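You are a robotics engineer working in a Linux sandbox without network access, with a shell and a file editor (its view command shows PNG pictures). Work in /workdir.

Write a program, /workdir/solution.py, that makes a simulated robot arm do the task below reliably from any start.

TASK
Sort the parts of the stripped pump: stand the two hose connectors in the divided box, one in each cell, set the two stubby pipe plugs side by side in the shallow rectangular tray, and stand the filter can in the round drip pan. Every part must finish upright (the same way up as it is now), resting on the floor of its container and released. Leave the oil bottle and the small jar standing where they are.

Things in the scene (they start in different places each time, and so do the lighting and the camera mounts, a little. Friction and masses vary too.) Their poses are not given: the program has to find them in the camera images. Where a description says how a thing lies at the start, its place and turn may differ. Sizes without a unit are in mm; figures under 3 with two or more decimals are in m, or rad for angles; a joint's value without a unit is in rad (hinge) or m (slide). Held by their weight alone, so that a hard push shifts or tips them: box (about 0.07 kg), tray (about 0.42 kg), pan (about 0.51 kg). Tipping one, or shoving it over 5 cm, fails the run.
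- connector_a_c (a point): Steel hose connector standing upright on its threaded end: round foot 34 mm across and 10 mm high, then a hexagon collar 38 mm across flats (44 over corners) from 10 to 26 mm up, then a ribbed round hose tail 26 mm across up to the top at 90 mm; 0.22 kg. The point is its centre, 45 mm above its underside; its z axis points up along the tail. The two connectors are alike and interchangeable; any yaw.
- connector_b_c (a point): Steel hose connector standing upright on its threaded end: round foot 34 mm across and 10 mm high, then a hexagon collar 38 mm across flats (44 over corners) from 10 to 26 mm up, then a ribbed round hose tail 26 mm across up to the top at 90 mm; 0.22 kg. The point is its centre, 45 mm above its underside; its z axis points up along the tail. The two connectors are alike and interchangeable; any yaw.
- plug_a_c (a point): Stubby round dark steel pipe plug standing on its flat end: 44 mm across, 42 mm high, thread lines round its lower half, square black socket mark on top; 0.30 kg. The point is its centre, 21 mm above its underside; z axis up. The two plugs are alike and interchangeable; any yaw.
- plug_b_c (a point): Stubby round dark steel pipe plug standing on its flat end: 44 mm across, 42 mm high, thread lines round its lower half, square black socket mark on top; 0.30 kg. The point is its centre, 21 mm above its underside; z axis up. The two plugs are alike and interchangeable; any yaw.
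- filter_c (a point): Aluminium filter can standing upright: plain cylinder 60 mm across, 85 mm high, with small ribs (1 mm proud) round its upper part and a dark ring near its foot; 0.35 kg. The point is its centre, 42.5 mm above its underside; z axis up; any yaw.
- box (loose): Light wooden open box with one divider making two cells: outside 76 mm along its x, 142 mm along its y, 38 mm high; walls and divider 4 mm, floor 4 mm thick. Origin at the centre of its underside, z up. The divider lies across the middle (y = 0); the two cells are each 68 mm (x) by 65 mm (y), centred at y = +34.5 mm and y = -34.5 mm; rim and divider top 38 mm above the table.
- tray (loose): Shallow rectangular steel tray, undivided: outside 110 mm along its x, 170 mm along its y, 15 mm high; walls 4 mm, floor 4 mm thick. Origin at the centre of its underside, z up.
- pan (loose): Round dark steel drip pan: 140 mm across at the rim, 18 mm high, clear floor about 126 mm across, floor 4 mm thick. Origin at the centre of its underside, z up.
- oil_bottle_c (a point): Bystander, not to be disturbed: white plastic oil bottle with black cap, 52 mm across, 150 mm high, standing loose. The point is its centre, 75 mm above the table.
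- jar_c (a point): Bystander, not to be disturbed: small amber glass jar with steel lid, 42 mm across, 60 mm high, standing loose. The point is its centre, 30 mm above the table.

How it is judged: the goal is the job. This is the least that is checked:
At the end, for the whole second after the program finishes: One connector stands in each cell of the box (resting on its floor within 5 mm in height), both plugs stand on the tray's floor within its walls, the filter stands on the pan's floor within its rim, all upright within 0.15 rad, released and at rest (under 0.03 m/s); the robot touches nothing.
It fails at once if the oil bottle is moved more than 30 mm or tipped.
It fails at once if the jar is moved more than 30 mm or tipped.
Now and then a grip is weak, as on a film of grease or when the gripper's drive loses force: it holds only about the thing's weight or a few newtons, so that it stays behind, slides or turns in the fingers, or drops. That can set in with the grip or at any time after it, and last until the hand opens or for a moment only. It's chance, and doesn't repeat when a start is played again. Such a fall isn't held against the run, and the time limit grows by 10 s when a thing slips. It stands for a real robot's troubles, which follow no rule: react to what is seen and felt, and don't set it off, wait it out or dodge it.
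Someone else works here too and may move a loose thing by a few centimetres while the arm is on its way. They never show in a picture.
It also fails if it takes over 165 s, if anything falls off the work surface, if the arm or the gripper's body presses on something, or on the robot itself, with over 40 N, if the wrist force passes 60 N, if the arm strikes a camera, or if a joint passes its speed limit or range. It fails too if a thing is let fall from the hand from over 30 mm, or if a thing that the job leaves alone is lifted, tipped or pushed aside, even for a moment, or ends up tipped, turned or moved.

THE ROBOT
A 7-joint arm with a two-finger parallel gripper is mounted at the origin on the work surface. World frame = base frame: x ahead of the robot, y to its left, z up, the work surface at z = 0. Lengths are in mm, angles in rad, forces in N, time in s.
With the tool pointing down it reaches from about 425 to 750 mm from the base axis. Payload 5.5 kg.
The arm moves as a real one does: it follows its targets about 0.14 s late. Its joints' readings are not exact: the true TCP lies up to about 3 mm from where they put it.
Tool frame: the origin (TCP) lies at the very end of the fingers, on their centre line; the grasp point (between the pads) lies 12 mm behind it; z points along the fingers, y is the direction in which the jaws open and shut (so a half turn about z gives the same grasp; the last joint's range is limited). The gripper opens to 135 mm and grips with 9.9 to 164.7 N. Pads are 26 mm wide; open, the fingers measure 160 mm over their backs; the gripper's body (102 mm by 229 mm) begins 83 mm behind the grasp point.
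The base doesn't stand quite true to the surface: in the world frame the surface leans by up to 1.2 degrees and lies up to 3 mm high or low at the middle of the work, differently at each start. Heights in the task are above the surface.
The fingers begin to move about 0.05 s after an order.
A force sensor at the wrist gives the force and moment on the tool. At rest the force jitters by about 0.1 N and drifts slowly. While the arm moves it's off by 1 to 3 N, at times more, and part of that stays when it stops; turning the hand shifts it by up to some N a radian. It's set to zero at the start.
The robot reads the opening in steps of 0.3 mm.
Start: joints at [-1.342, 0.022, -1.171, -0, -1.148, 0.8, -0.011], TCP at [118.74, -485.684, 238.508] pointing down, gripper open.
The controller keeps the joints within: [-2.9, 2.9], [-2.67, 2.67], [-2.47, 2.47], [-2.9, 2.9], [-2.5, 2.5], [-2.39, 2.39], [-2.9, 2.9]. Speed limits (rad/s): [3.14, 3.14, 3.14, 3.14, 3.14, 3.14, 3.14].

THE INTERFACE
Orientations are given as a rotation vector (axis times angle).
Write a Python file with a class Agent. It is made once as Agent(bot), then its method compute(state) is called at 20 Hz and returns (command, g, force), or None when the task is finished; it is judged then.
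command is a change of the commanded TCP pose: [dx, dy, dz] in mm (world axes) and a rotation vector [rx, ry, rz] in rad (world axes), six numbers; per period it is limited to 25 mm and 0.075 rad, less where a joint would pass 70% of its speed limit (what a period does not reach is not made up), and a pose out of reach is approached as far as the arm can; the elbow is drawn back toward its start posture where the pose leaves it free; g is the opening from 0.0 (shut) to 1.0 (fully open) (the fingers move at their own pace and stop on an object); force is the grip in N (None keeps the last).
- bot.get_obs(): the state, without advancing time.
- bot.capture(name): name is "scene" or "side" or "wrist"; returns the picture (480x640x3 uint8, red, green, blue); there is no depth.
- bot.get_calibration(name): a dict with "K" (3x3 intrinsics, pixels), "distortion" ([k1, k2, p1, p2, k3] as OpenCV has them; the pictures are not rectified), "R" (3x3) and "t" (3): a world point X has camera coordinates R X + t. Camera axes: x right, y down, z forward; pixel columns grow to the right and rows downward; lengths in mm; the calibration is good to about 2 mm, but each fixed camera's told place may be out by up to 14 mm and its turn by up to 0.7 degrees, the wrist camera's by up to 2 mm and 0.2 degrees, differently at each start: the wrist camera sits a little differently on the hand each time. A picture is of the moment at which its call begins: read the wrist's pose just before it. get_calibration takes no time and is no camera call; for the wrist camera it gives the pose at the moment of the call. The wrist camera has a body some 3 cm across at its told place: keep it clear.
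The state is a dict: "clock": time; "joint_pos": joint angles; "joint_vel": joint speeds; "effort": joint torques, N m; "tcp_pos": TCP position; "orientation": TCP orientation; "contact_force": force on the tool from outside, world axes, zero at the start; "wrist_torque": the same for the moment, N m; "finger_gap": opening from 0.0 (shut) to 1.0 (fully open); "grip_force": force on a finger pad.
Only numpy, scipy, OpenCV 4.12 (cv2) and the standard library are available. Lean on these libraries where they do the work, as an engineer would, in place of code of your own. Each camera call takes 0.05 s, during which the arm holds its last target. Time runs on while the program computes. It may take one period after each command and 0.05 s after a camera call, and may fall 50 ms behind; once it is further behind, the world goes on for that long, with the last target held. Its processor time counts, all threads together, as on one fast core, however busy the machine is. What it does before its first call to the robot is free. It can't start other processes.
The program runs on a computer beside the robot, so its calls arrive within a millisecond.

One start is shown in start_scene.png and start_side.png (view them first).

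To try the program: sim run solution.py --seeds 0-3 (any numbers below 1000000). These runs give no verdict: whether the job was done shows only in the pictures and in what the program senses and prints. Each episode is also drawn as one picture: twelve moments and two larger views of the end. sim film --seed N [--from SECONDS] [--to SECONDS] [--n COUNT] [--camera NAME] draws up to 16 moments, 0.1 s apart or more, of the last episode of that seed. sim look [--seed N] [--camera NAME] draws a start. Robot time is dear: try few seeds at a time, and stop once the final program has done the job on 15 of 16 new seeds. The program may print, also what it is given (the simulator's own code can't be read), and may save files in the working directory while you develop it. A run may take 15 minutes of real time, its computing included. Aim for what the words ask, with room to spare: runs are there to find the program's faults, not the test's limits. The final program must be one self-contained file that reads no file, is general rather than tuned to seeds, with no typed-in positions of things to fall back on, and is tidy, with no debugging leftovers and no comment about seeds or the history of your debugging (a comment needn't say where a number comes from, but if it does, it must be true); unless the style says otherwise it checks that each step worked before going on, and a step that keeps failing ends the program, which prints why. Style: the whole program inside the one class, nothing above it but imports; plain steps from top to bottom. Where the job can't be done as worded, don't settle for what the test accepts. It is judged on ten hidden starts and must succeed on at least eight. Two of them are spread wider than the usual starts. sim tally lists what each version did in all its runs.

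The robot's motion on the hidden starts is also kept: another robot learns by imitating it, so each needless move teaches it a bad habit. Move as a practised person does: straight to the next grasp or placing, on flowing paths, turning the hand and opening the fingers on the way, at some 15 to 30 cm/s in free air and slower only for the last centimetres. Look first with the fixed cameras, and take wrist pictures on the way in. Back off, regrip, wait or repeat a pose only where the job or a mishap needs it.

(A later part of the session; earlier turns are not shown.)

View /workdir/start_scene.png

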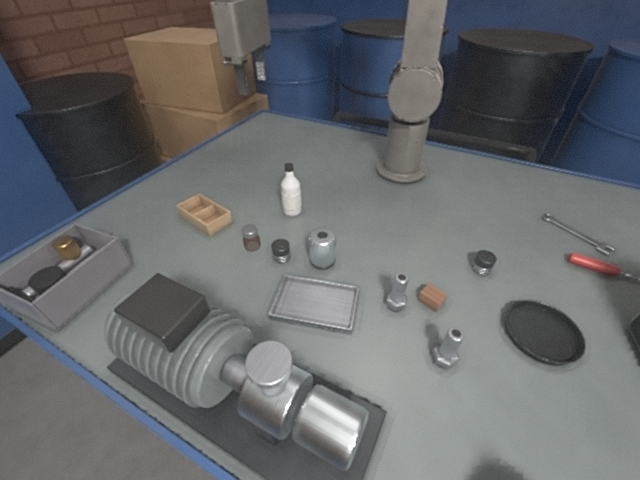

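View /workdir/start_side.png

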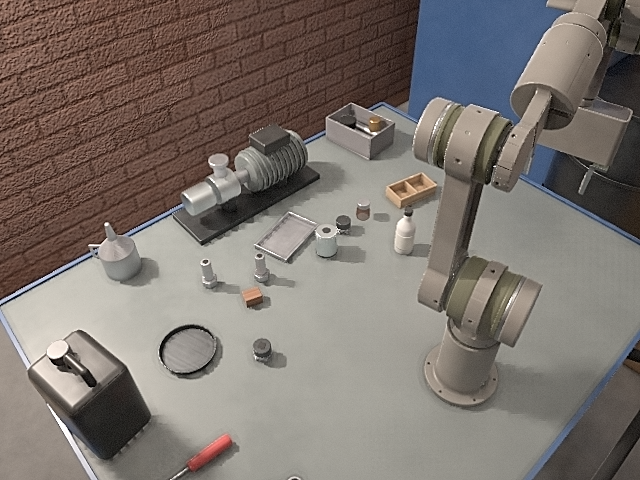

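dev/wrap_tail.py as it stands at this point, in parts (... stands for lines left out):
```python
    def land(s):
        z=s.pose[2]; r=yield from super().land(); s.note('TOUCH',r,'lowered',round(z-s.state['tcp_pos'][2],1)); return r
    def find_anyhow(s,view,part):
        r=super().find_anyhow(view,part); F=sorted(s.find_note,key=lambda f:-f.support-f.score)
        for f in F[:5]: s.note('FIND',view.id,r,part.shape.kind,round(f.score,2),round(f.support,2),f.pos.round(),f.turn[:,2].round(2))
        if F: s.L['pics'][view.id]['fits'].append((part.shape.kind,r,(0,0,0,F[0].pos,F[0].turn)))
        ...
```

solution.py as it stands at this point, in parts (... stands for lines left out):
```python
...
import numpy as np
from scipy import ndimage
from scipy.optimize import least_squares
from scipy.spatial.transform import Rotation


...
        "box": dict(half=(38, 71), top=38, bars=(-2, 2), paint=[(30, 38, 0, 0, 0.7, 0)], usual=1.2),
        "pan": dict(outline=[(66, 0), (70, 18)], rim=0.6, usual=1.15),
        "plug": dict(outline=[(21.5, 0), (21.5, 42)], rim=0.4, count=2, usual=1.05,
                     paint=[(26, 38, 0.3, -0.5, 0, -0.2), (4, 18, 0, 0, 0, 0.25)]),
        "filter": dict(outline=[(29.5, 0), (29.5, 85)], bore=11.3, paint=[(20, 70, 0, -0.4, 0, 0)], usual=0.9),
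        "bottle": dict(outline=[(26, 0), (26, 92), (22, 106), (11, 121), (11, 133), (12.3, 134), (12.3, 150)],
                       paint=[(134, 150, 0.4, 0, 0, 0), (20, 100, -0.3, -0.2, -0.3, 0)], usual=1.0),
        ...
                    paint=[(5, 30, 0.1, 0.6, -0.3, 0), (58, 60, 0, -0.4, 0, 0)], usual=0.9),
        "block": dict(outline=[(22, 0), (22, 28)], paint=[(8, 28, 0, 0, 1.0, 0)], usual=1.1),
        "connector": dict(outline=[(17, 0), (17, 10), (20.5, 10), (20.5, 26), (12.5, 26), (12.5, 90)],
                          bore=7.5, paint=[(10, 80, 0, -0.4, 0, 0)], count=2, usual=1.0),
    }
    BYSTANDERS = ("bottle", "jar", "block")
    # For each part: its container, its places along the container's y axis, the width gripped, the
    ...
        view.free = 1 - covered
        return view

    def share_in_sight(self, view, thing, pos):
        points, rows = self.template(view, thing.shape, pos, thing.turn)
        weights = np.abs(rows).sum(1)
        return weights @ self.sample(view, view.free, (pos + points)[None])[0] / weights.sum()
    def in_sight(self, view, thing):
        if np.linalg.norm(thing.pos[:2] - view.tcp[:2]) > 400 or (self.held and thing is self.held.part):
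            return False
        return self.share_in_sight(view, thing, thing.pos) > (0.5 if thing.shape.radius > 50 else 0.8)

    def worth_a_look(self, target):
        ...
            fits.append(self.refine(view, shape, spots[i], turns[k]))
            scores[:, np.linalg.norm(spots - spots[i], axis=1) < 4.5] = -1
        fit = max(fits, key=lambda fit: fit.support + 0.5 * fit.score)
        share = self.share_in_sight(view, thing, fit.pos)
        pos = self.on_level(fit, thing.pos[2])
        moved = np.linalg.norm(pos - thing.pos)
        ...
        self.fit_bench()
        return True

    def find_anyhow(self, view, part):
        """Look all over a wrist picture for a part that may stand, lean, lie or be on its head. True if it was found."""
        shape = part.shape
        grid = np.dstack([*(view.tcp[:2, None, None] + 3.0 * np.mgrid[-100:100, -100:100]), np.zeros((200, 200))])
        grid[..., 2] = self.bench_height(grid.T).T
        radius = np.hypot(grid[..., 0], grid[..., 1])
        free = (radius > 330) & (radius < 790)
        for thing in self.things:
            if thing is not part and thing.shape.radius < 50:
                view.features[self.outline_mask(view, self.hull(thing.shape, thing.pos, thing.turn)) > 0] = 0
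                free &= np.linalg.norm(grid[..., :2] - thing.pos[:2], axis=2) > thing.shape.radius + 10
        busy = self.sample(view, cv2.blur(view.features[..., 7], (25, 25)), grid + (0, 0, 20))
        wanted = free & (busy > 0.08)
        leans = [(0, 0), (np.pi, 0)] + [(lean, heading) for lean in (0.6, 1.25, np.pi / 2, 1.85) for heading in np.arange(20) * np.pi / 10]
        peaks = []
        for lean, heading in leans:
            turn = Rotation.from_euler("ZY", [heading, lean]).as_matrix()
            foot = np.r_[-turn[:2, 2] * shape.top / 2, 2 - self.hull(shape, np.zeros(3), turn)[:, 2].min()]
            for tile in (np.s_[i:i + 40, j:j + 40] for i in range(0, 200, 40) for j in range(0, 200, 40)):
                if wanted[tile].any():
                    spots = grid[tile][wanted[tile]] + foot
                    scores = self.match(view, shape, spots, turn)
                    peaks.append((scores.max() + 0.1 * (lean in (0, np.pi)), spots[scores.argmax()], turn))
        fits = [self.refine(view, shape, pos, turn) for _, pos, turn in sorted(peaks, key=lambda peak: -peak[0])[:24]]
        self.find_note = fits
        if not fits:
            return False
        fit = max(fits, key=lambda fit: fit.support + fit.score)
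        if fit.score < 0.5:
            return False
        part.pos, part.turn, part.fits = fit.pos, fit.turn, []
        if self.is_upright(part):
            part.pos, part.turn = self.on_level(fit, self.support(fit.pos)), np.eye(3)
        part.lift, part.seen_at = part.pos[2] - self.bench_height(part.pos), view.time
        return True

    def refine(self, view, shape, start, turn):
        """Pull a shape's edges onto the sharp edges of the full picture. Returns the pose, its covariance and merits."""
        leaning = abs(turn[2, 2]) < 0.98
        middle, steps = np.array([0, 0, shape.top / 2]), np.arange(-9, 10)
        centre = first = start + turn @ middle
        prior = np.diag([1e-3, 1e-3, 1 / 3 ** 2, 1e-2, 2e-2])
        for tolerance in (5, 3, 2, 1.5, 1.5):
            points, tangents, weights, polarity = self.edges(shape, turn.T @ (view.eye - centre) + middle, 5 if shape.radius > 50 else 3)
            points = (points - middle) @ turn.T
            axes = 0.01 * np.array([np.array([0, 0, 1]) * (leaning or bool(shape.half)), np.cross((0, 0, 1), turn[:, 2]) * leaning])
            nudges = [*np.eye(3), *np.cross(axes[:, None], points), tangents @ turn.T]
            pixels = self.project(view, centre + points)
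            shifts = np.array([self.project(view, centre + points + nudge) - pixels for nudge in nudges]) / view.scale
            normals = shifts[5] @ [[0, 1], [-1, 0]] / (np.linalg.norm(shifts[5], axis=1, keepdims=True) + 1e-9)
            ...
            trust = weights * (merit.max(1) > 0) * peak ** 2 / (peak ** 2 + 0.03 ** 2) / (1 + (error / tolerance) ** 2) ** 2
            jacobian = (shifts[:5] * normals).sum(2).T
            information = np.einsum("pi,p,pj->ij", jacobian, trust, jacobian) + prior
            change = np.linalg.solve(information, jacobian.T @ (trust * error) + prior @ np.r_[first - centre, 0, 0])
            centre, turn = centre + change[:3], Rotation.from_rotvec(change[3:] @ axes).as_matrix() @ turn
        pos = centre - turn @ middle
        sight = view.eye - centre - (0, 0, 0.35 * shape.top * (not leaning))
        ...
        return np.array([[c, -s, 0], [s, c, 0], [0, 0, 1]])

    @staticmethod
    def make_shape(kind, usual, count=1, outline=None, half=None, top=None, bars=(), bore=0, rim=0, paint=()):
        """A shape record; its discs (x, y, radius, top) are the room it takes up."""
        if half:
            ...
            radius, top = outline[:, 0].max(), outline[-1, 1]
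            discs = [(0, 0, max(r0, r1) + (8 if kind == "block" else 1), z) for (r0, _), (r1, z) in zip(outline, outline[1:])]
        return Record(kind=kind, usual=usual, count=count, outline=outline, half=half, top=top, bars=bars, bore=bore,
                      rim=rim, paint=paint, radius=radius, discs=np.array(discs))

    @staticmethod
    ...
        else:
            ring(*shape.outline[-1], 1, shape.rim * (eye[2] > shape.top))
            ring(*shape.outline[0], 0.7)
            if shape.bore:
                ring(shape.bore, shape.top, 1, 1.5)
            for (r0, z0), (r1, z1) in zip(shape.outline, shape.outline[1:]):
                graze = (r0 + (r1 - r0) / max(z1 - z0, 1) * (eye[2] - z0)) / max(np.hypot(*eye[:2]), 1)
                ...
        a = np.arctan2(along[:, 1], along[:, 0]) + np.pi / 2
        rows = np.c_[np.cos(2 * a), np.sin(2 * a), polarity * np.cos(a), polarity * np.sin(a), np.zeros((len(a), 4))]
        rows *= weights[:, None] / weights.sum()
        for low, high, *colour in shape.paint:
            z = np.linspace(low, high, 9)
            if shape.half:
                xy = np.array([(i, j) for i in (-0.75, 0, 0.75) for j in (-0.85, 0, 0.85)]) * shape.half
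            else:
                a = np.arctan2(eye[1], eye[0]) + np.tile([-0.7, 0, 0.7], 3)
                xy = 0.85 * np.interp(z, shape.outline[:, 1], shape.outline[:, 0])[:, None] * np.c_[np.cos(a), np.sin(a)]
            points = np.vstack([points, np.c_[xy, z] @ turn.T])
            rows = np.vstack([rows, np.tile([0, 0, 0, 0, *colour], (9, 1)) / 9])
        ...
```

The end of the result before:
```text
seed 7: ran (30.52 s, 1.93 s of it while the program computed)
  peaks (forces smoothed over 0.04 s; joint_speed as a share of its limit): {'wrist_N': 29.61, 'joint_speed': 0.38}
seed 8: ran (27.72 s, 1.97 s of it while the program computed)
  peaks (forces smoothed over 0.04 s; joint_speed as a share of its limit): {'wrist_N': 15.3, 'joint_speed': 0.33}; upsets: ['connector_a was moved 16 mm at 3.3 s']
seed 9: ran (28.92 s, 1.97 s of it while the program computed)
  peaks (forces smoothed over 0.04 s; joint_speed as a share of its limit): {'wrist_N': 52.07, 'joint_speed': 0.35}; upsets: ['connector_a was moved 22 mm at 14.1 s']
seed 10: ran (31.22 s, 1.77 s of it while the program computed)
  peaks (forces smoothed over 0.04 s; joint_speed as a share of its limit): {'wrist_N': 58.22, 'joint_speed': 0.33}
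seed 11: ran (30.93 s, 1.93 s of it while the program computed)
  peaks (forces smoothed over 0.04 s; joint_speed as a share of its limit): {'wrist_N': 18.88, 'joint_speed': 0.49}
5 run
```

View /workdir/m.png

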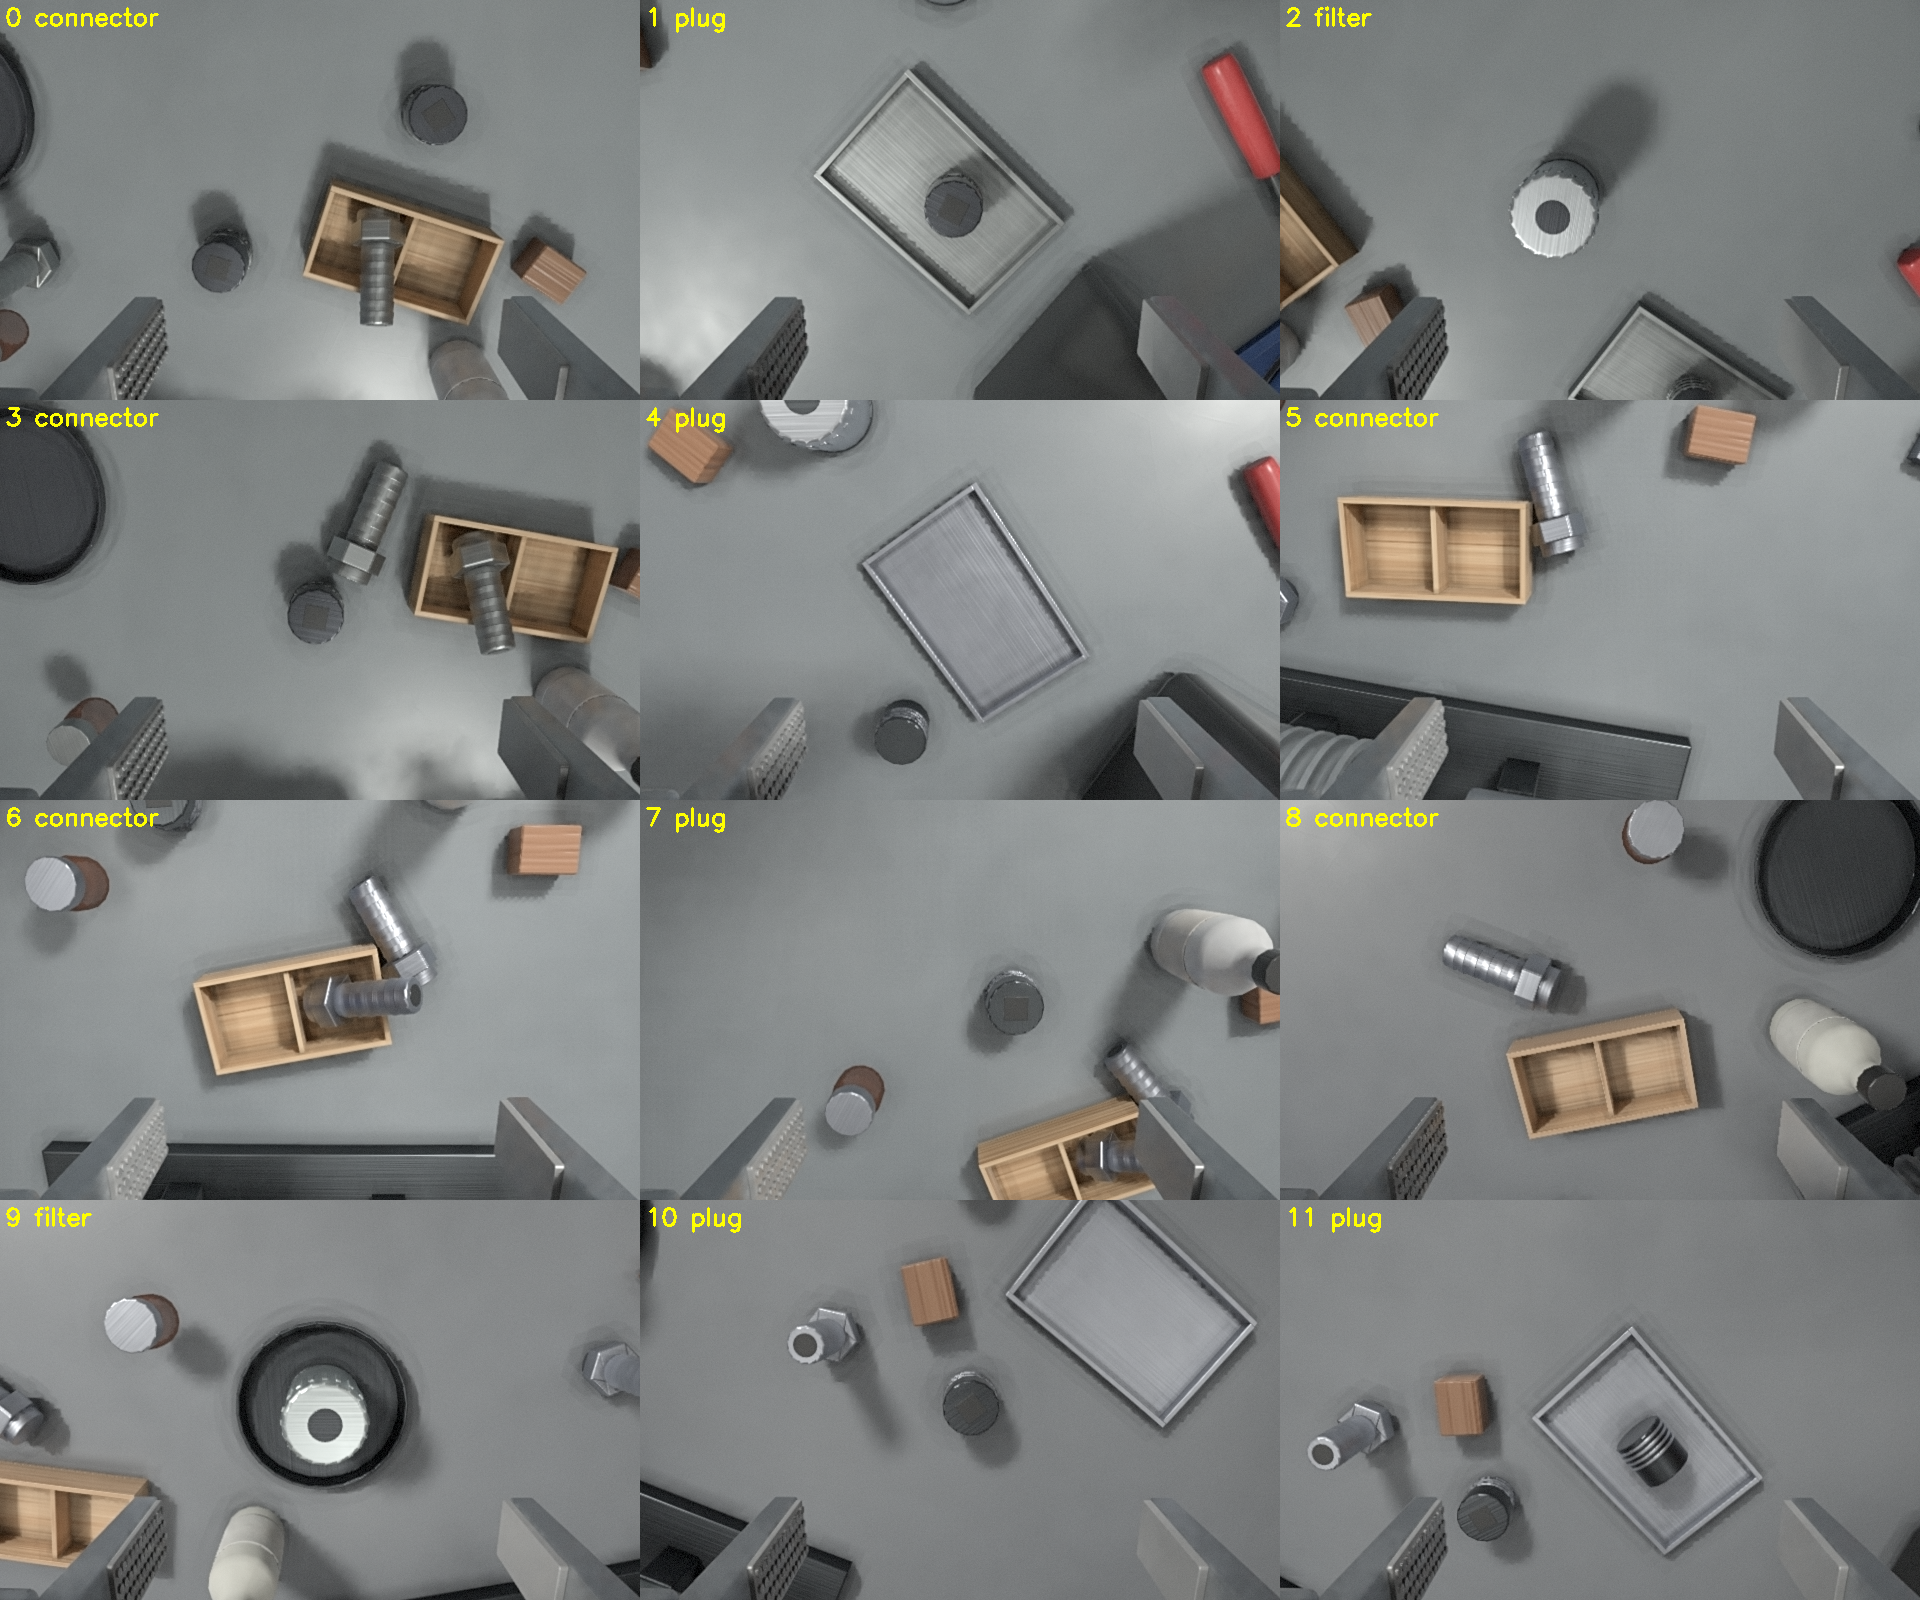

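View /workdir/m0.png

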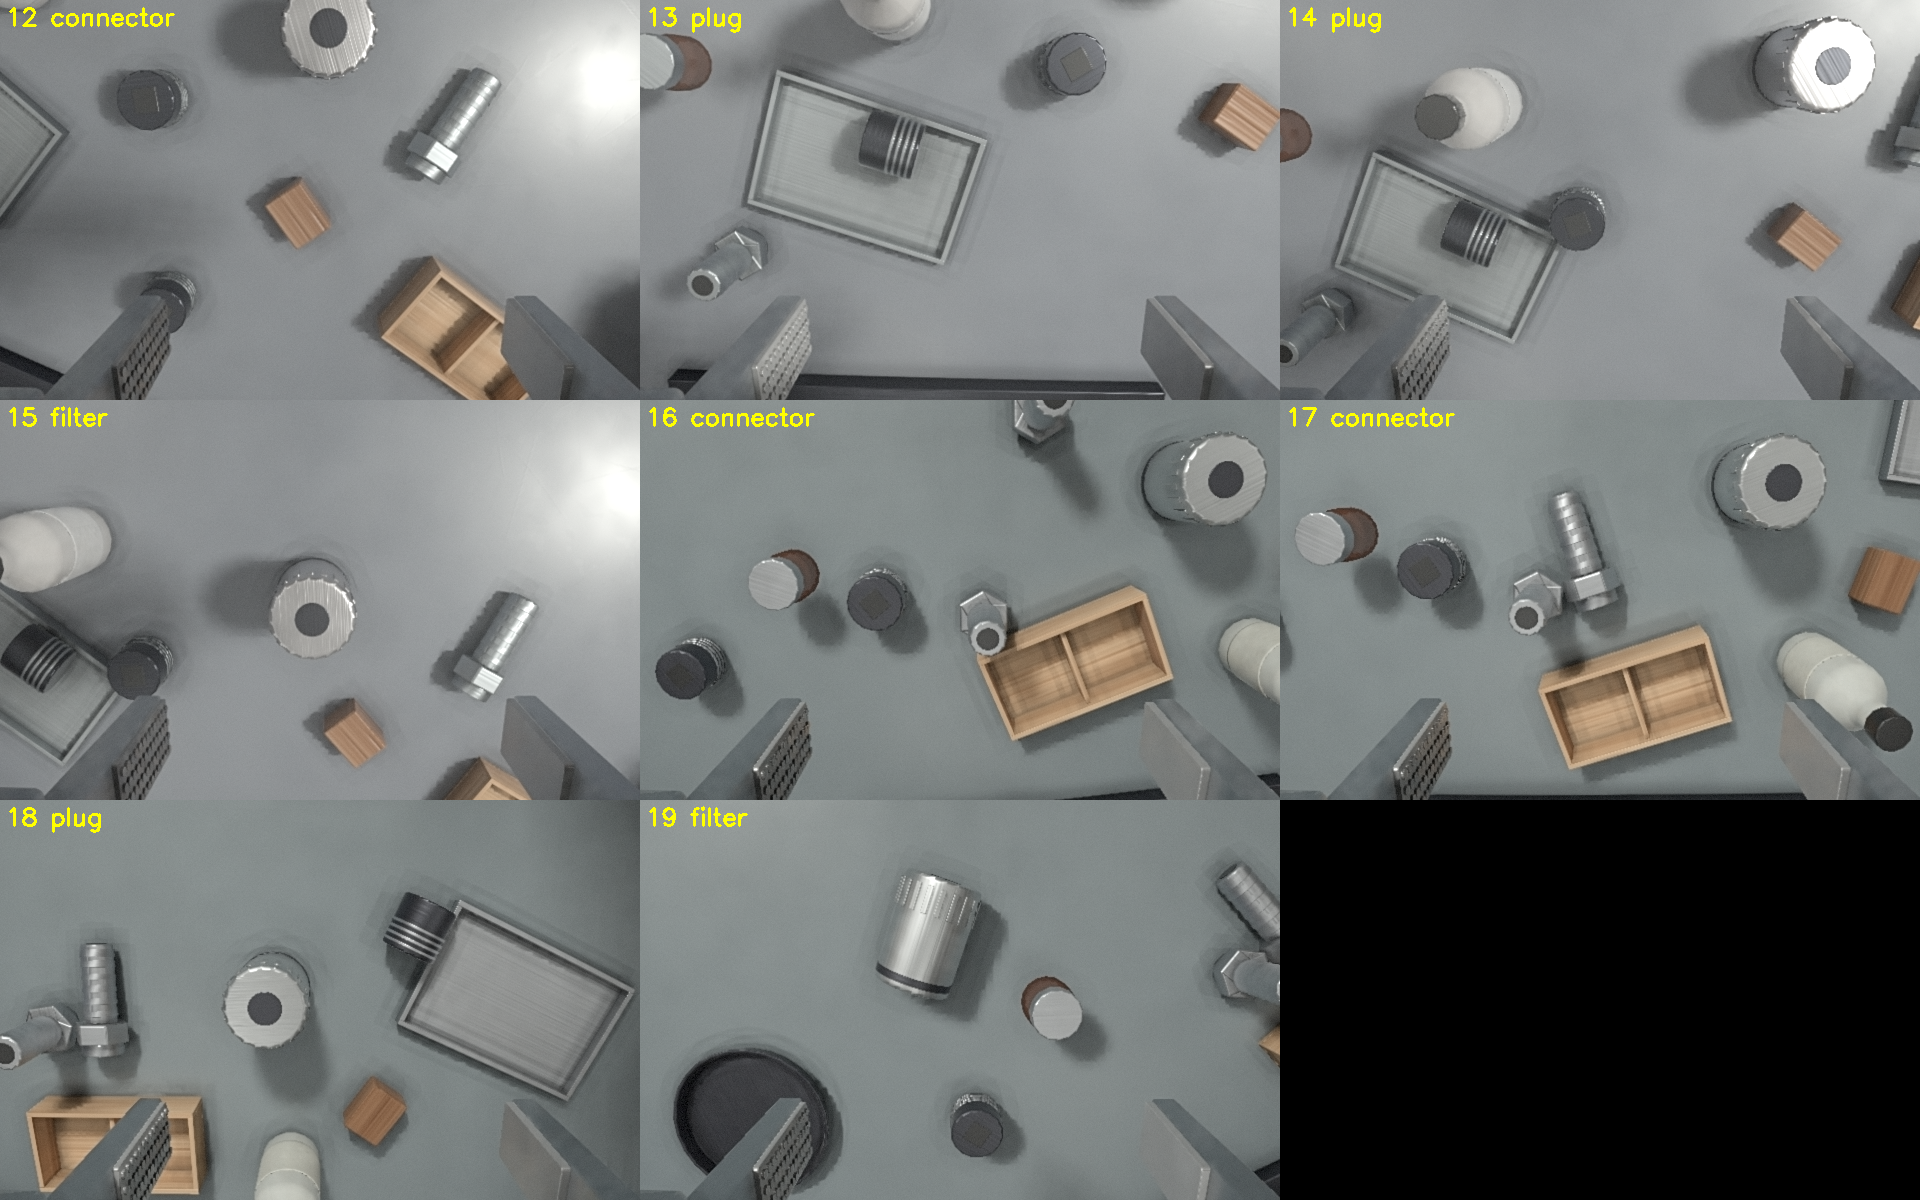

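```bash
cd /workdir; cat > dev/ed.py <<'E'
s=open('/workdir/solution.py').read()
def rep(a,b):
    global s
    assert a in s,a
    s=s.replace(a,b)
def between(a,b,new):
    global s
    i=s.index(a); j=s.index(b,i); s=s[:i]+new+s[j:]
def save(): open('/workdir/solution.py','w').write(s)
E
python3 - <<'E'
exec(open('dev/ed.py').read())
rep("""                     paint=[(26, 38, 0.3, -0.5, 0, -0.2), (4, 18, 0, 0, 0, 0.25)]),""",
"""                     paint=[(26, 38, 0.3, -0.5, 0, -0.2), (4, 18, 0, 0, 0, 0.25)],
                     flank=[(26, 38, 0.1, 0, -0.3, -0.3), (4, 18, 0, 0, 0, 0.3)]),""")
rep("""paint=[(20, 70, 0, -0.4, 0, 0)], usual=0.9),""","""paint=[(20, 70, 0, -0.4, 0, 0)], usual=0.9,
                       rings=[(29.5, 3), (29.5, 8)], flank=[(4, 7, 0.3, 0, 0, 0.2), (20, 50, -0.2, 0, -0.3, 0)]),""")
rep("""count=2, usual=1.0),
    }""","""count=2, usual=1.0,
                          rings=[(20, 10), (20, 26)], flank=[(32, 86, 0, 0, -0.3, 0.35), (2, 26, 0, 0, -0.3, 0.2)]),
    }""")
rep("rim=0, paint=()):","rim=0,\n                   paint=(), flank=(), rings=()):"); rep("paint=paint, radius","paint=list(paint), flank=list(flank), rings=rings, radius")
rep("""            if shape.bore:
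""","""            for r, z in shape.rings if eye[2] < 0.8 * np.linalg.norm(eye) else ():
                ring(r, z, 0.8)
            if shape.bore:
""")
rep("*colour in shape.paint:","*colour in shape.paint + shape.flank * int(turn[2, 2] < 0.98):")
rep("""                a = np.arctan2(eye[1], eye[0]) + np.tile([-0.7, 0, 0.7], 3)
                xy = 0.85 *""","""                a = np.arctan2(eye[1], eye[0]) + np.tile([-0.7, 0, 0.7], 3)
                xy = (0.85 if turn[2, 2] > 0.98 else 0.97) *""")
between("    def find_anyhow","    def refine(",'''    def find_anyhow(self, view, part):
        """Look all over a wrist picture for a part that may stand, lean, lie or be on its head. True if it was found."""
        shape = part.shape
        grid = np.dstack([*(view.tcp[:2, None, None] + 3.0 * np.mgrid[-100:100, -100:100]), np.zeros((200, 200))])
        grid[..., 2] = self.bench_height(grid.T).T
        radius = np.hypot(grid[..., 0], grid[..., 1])
        free = (radius > 330) & (radius < 780) & (KDTree(self.clutter[:, :2]).query(grid[..., :2])[0] > 15)
        over = {}
        for thing in self.things:
            outline = self.outline_mask(view, self.hull(thing.shape, thing.pos, thing.turn))
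            if thing.shape.radius > 50:
                over[thing.shape.kind] = self.sample(view, outline, grid + (0, 0, thing.shape.top)) > 0
                view.features[cv2.morphologyEx(outline, cv2.MORPH_GRADIENT, np.ones((5, 5))) > 0, :4] *= 0.3
            elif thing is not part:
                view.features[outline > 0] = 0
                free &= np.linalg.norm(grid[..., :2] - thing.pos[:2], axis=2) > thing.shape.radius + 8
        view.features[cv2.erode(view.features[..., 6], np.ones((2, 2))) > 0.6, :4] = 0
        free &= self.sample(view, cv2.blur(view.features[..., 7], (25, 25)), grid + (0, 0, 20)) > 0.06
        by_rim = ndimage.maximum_filter(np.any(list(over.values()), axis=0), 9)

        # The ways it can have come to rest: (lean, height of its lowest point, where that is possible).
        flat = np.pi / 2 + 0.09 * (shape.kind == "connector")
        rests = [(0, 2, free), (np.pi, 2, free), (flat, 1, free), (flat, 34, free & over["box"])]
        rests += [(lean, 3, free & by_rim) for lean in (0.4, 0.75, 1.05, 1.3, 1.9)]
        peaks = []
        for lean, lift, wanted in rests:
            for heading in np.arange(1 if lean in (0, np.pi) else 24) * np.pi / 12:
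                turn = Rotation.from_euler("ZY", [heading, lean]).as_matrix()
                foot = np.r_[-turn[:2, 2] * shape.top / 2, lift - self.hull(shape, np.zeros(3), turn)[:, 2].min()]
                for tile in (np.s_[i:i + 40, j:j + 40] for i in range(0, 200, 40) for j in range(0, 200, 40)):
                    if wanted[tile].any():
                        spots = grid[tile][wanted[tile]] + foot
                        scores = self.match(view, shape, spots, turn)
                        peaks.append((scores.max() + 0.15 * (lean == 0), spots[scores.argmax()], turn))
        fits = [self.refine(view, shape, pos, turn) for _, pos, turn in sorted(peaks, key=lambda peak: -peak[0])[:30]]
        for fit in fits:
            fit.merit = fit.support * self.share_in_sight(view, shape, fit.pos, fit.turn) + fit.score + 0.1 * self.is_upright(fit)
        self.find_note = fits
        fit = max(fits, key=lambda fit: fit.merit, default=None)
        if fit is None or fit.merit < 1.05:
            return False
        part.pos, part.turn, part.fits = fit.pos, fit.turn, []
        if self.is_upright(part):
            part.pos, part.turn = self.on_level(fit, self.support(fit.pos)), np.eye(3)
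        part.lift, part.seen_at = part.pos[2] - self.bench_height(part.pos), view.time
        return True

''')
rep("from scipy.spatial.transform","from scipy.spatial import KDTree\nfrom scipy.spatial.transform")
rep("""    def share_in_sight(self, view, thing, pos):
        points, rows = self.template(view, thing.shape, pos, thing.turn)""","""    def share_in_sight(self, view, shape, pos, turn):
        points, rows = self.template(view, shape, pos, turn)""")
rep("self.share_in_sight(view, thing, thing.pos)","self.share_in_sight(view, thing.shape, thing.pos, thing.turn)")
rep("self.share_in_sight(view, thing, fit.pos)","self.share_in_sight(view, shape, fit.pos, fit.turn)")
rep("prior = np.diag([1e-3, 1e-3, 1 / 3 ** 2, 1e-2, 2e-2])","prior, turned = np.diag([1e-3, 1e-3, 1 / 2 ** 2, 1e-3, 0.1]), np.zeros(2)")
rep("np.r_[first - centre, 0, 0])\n","np.r_[first - centre, -turned])\n            turned += change[3:]\n")
save()
E
sed -i 's/key=lambda f:-f.support-f.score/key=lambda f:-f.merit/' dev/wrap_tail.py
cat > dev/t4.py <<'E'
import pickle,sys,glob,time,numpy as np,cv2
sys.path.insert(0,'/workdir')
import solution as M; R=M.Record
class B:
    def __init__(s,p): s.p=p
    def get_calibration(s,n): return s.p['cal']
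    def capture(s,n): return s.p['img']
    def get_obs(s): return s.p['obs']
D=[d for f in sorted(glob.glob('data/drop*')) for d in pickle.load(open(f,'rb'))]
def one(a):
    i,j=a; d=D[i]; A=M.Agent(B(d['pics'][j])); A.plane=d['plane']; A.clutter=d['clutter']; A.fit_bench=lambda:None
    mk=lambda k,p,t:R(shape=A.shapes[k],pos=p.copy(),turn=t,lift=0,fits=[],seen_at=1,place=None)
    A.things=[mk(*t) for t in d['things']]; part=mk(d['kind'],np.r_[d['at'],0],np.eye(3)); v=A.take_picture('wrist')
    for t in A.things:
        if A.in_sight(v,t): A.track(v,t)
    A.things.append(part); t=time.process_time(); ok=A.find_anyhow(v,part); t=time.process_time()-t
    F=sorted(A.find_note,key=lambda f:-f.merit); f=F[0]
    mid=lambda f:f.pos+f.turn[:,2]*part.shape.top/2
    riv=[g for g in F if np.linalg.norm(mid(g)-mid(f))>15 or g.turn[:,2]@f.turn[:,2]<.8]
    im=cv2.resize(v.image[...,::-1],None,fx=2,fy=2,interpolation=2)
    for u in A.project(v,f.pos+A.edges(part.shape,f.turn.T@(v.eye-f.pos),4)[0]@f.turn.T): cv2.circle(im,tuple(((u+.5)*4-.5).round().astype(int)),1,(0,255,0) if ok else (0,0,255),-1)
    cv2.circle(im,tuple(((A.project(v,f.pos+f.turn[:,2]*part.shape.top)+.5)*4).astype(int)),5,(0,0,255),-1)
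    c=cv2.getRectSubPix(im,(310,310),tuple(map(float,(A.project(v,mid(f))+.5)*4)))
    cv2.putText(c,f"{i}.{j} {f.merit:.2f} lean {np.degrees(np.arccos(f.turn[2,2].clip(-1,1))):.0f} z{mid(f)[2]-A.bench_height(f.pos):.0f}",(3,18),0,.6,(0,255,255),2)
    return f"{i}.{j} {d['kind']} {t:.1f}s merit {f.merit:.2f} score {f.score:.2f} mid {mid(f).round()} ax {f.turn[:,2].round(2)} | rival "+(f"{riv[0].merit:.2f} {mid(riv[0]).round()} {riv[0].turn[:,2].round(1)}" if riv else ''),c
from multiprocessing import Pool
O=Pool(4).map(one,[(i,j) for i in range(len(D)) for j in (0,1)])
for s,_ in O: print(s)
T=[c for _,c in O]; T+=[T[0]*0]*(-len(T)%6); cv2.imwrite('m.png',np.vstack([np.hstack(T[i:i+6]) for i in range(0,len(T),6)]))
E
python3 dev/t4.py
```

View /workdir/m.png

```text
0.0 connector 1.5s merit 1.17 score 0.61 mid [550.  68.  43.] ax [0.87 0.01 0.49] | rival 1.12 [585.  61.  51.] [-0.4 -0.1  0.9]
0.1 connector 1.5s merit 1.06 score 0.52 mid [550.  67.  43.] ax [0.87 0.   0.48] | rival 0.80 [560.  68.  31.] [ 0.9  0.  -0.3]
1.0 plug 1.2s merit 2.03 score 1.19 mid [436. 476.  31.] ax [0. 0. 1.] | rival 1.71 [436. 476.  31.] [ 0.  0. -1.]
1.1 plug 1.1s merit 1.86 score 1.02 mid [436. 476.  32.] ax [0. 0. 1.] | rival 1.52 [438. 476.  29.] [ 0.  0. -1.]
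2.0 filter 1.7s merit 1.81 score 1.20 mid [369. 267.  42.] ax [0. 0. 1.] | rival 1.36 [420. 404.  48.] [1.  0.  0.2]
2.1 filter 1.4s merit 1.55 score 1.04 mid [369. 267.  43.] ax [0. 0. 1.] | rival 1.45 [416. 405.  58.] [0.9 0.  0.5]
3.0 connector 1.8s merit 1.64 score 0.97 mid [490. -11.  21.] ax [-0.88  0.46 -0.11] | rival 1.13 [584.  71.  53.] [-0.3 -0.3  0.9]
3.1 connector 1.3s merit 1.10 score 0.63 mid [549.  71.  43.] ax [0.88 0.07 0.47] | rival 1.08 [487. -17.  19.] [-0.9  0.5 -0.1]
4.0 plug 1.3s merit 1.77 score 1.02 mid [584. 447.  25.] ax [0. 0. 1.] | rival 1.50 [585. 447.  24.] [ 0.  0. -1.]
4.1 plug 1.1s merit 1.03 score 0.56 mid [448. 481.  26.] ax [-0.97  0.23  0.06] | rival 0.91 [574. 445.  26.] [ 0.  0. -1.]
5.0 connector 1.7s merit 1.19 score 0.76 mid [576.  58.  17.] ax [-0.89 -0.45 -0.09] | rival 1.07 [581.  52.  30.] [0.8 0.4 0.3]
5.1 connector 1.6s merit 1.00 score 0.61 mid [583.  57.  31.] ax [-0.82 -0.45 -0.34] | rival 0.94 [582.  54.  32.] [0.8 0.5 0.3]
6.0 connector 1.5s merit 1.17 score 0.78 mid [618.  41.  53.] ax [-0.12 -0.38  0.92] | rival 1.06 [622.  32.  42.] [-0.2  0.8  0.5]
6.1 connector 1.4s merit 0.93 score 0.61 mid [575.  43.  52.] ax [0.33 0.2  0.92] | rival 0.90 [573.  63.  19.] [-0.9 -0.5 -0.1]
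7.0 plug 0.9s merit 1.73 score 0.96 mid [479. -45.  25.] ax [0. 0. 1.] | rival 1.33 [479. -45.  25.] [ 0.  0. -1.]
7.1 plug 1.0s merit 1.82 score 1.02 mid [479. -45.  25.] ax [0. 0. 1.] | rival 1.14 [480. -46.  23.] [0.9 0.5 0. ]
8.0 connector 2.1s merit 1.27 score 0.74 mid [ 503. -378.   20.] ax [-0.76 -0.65 -0.09] | rival 1.00 [ 615. -106.   51.] [-0.3 -0.2  0.9]
8.1 connector 1.9s merit 1.22 score 0.72 mid [ 504. -377.   21.] ax [-0.75 -0.65 -0.12] | rival 0.96 [614. -87.  51.] [-0.3 -0.2  0.9]
9.0 filter 2.2s merit 2.01 score 1.52 mid [ 577. -112.   50.] ax [-0.37  0.2   0.91] | rival 1.95 [ 562. -104.   42.] [0. 0. 1.]
9.1 filter 1.9s merit 2.03 score 1.35 mid [ 561. -106.   41.] ax [0. 0. 1.] | rival 2.02 [ 570. -120.   48.] [-0.2  0.4  0.9]
10.0 plug 1.4s merit 1.92 score 1.11 mid [579. 251.  24.] ax [0. 0. 1.] | rival 1.56 [579. 251.  24.] [ 0.  0. -1.]
10.1 plug 1.1s merit 1.83 score 1.00 mid [580. 252.  24.] ax [0. 0. 1.] | rival 1.52 [580. 252.  24.] [ 0.  0. -1.]
11.0 plug 1.2s merit 1.88 score 1.14 mid [462. 342.  20.] ax [0.29 0.96 0.  ] | rival 1.76 [462. 342.  20.] [-0.3 -1.  -0. ]
11.1 plug 1.3s merit 1.87 score 1.17 mid [462. 341.  20.] ax [ 0.29  0.96 -0.01] | rival 1.62 [462. 344.  21.] [ 0.9 -0.3  0.1]
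12.0 connector 1.6s merit 1.15 score 0.78 mid [395. 313.  16.] ax [-1.    0.04 -0.07] | rival 0.88 [367. 306.  18.] [ 1.  -0.1 -0.1]
12.1 connector 1.4s merit 1.16 score 0.79 mid [395. 304.  17.] ax [-1.    0.02 -0.06] | rival 0.98 [407. 295.  46.] [0. 0. 1.]
13.0 plug 1.2s merit 1.81 score 1.18 mid [547. -37.  21.] ax [-0.29 -0.96  0.02] | rival 1.63 [545. -37.  20.] [-1.   0.3 -0.1]
13.1 plug 1.2s merit 1.85 score 1.14 mid [547. -38.  20.] ax [-0.27 -0.96  0.01] | rival 1.54 [544. -43.  19.] [-1.   0.3 -0.1]
14.0 plug 1.4s merit 1.70 score 1.14 mid [549. -37.  20.] ax [-0.3  -0.95  0.02] | rival 1.68 [545. -36.  28.] [-0.9  0.3 -0.3]
14.1 plug 1.2s merit 1.87 score 1.20 mid [549. -38.  20.] ax [-0.29 -0.96  0.01] | rival 1.71 [524.  47.  23.] [0. 0. 1.]
15.0 filter 1.4s merit 1.65 score 1.01 mid [418. 159.  39.] ax [0. 0. 1.] | rival 1.34 [418. 159.  39.] [ 0.  0. -1.]
15.1 filter 0.7s merit 1.48 score 0.99 mid [417. 158.  40.] ax [0. 0. 1.] | rival 0.97 [417. 158.  39.] [ 0.  0. -1.]
16.0 connector 1.3s merit 1.70 score 1.10 mid [589. -61.  50.] ax [-0.34  0.2   0.92] | rival 1.64 [574. -52.  46.] [0. 0. 1.]
16.1 connector 1.6s merit 2.04 score 1.39 mid [574. -52.  47.] ax [0. 0. 1.] | rival 1.95 [587. -64.  50.] [-0.3  0.3  0.9]
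17.0 connector 1.7s merit 1.28 score 0.89 mid [538. -15.  15.] ax [-0.96 -0.25 -0.13] | rival 0.84 [538. -16.  17.] [ 1.   0.3 -0. ]
17.1 connector 1.7s merit 1.23 score 0.79 mid [538. -17.  14.] ax [-0.96 -0.27 -0.1 ] | rival 0.90 [510. -22.  13.] [ 1.   0.3 -0.1]
18.0 plug 1.9s merit 1.54 score 0.96 mid [402. 210.  18.] ax [-1.    0.09 -0.01] | rival 1.24 [401. 212.  19.] [-0.  1.  0.]
18.1 plug 1.4s merit 1.59 score 1.03 mid [402. 210.  19.] ax [-1.    0.09 -0.01] | rival 1.41 [402. 214.  26.] [0.2 1.  0.3]
19.0 filter 1.4s merit 1.42 score 0.93 mid [ 429. -262.   23.] ax [-0.69  0.72  0.01] | rival 0.95 [ 444. -499.   43.] [-0.5 -0.8 -0.3]
19.1 filter 1.6s merit 1.41 score 1.02 mid [ 432. -258.   27.] ax [-0.72  0.7  -0.02] | rival 1.03 [ 451. -235.   42.] [ 0.  0. -1.]
```

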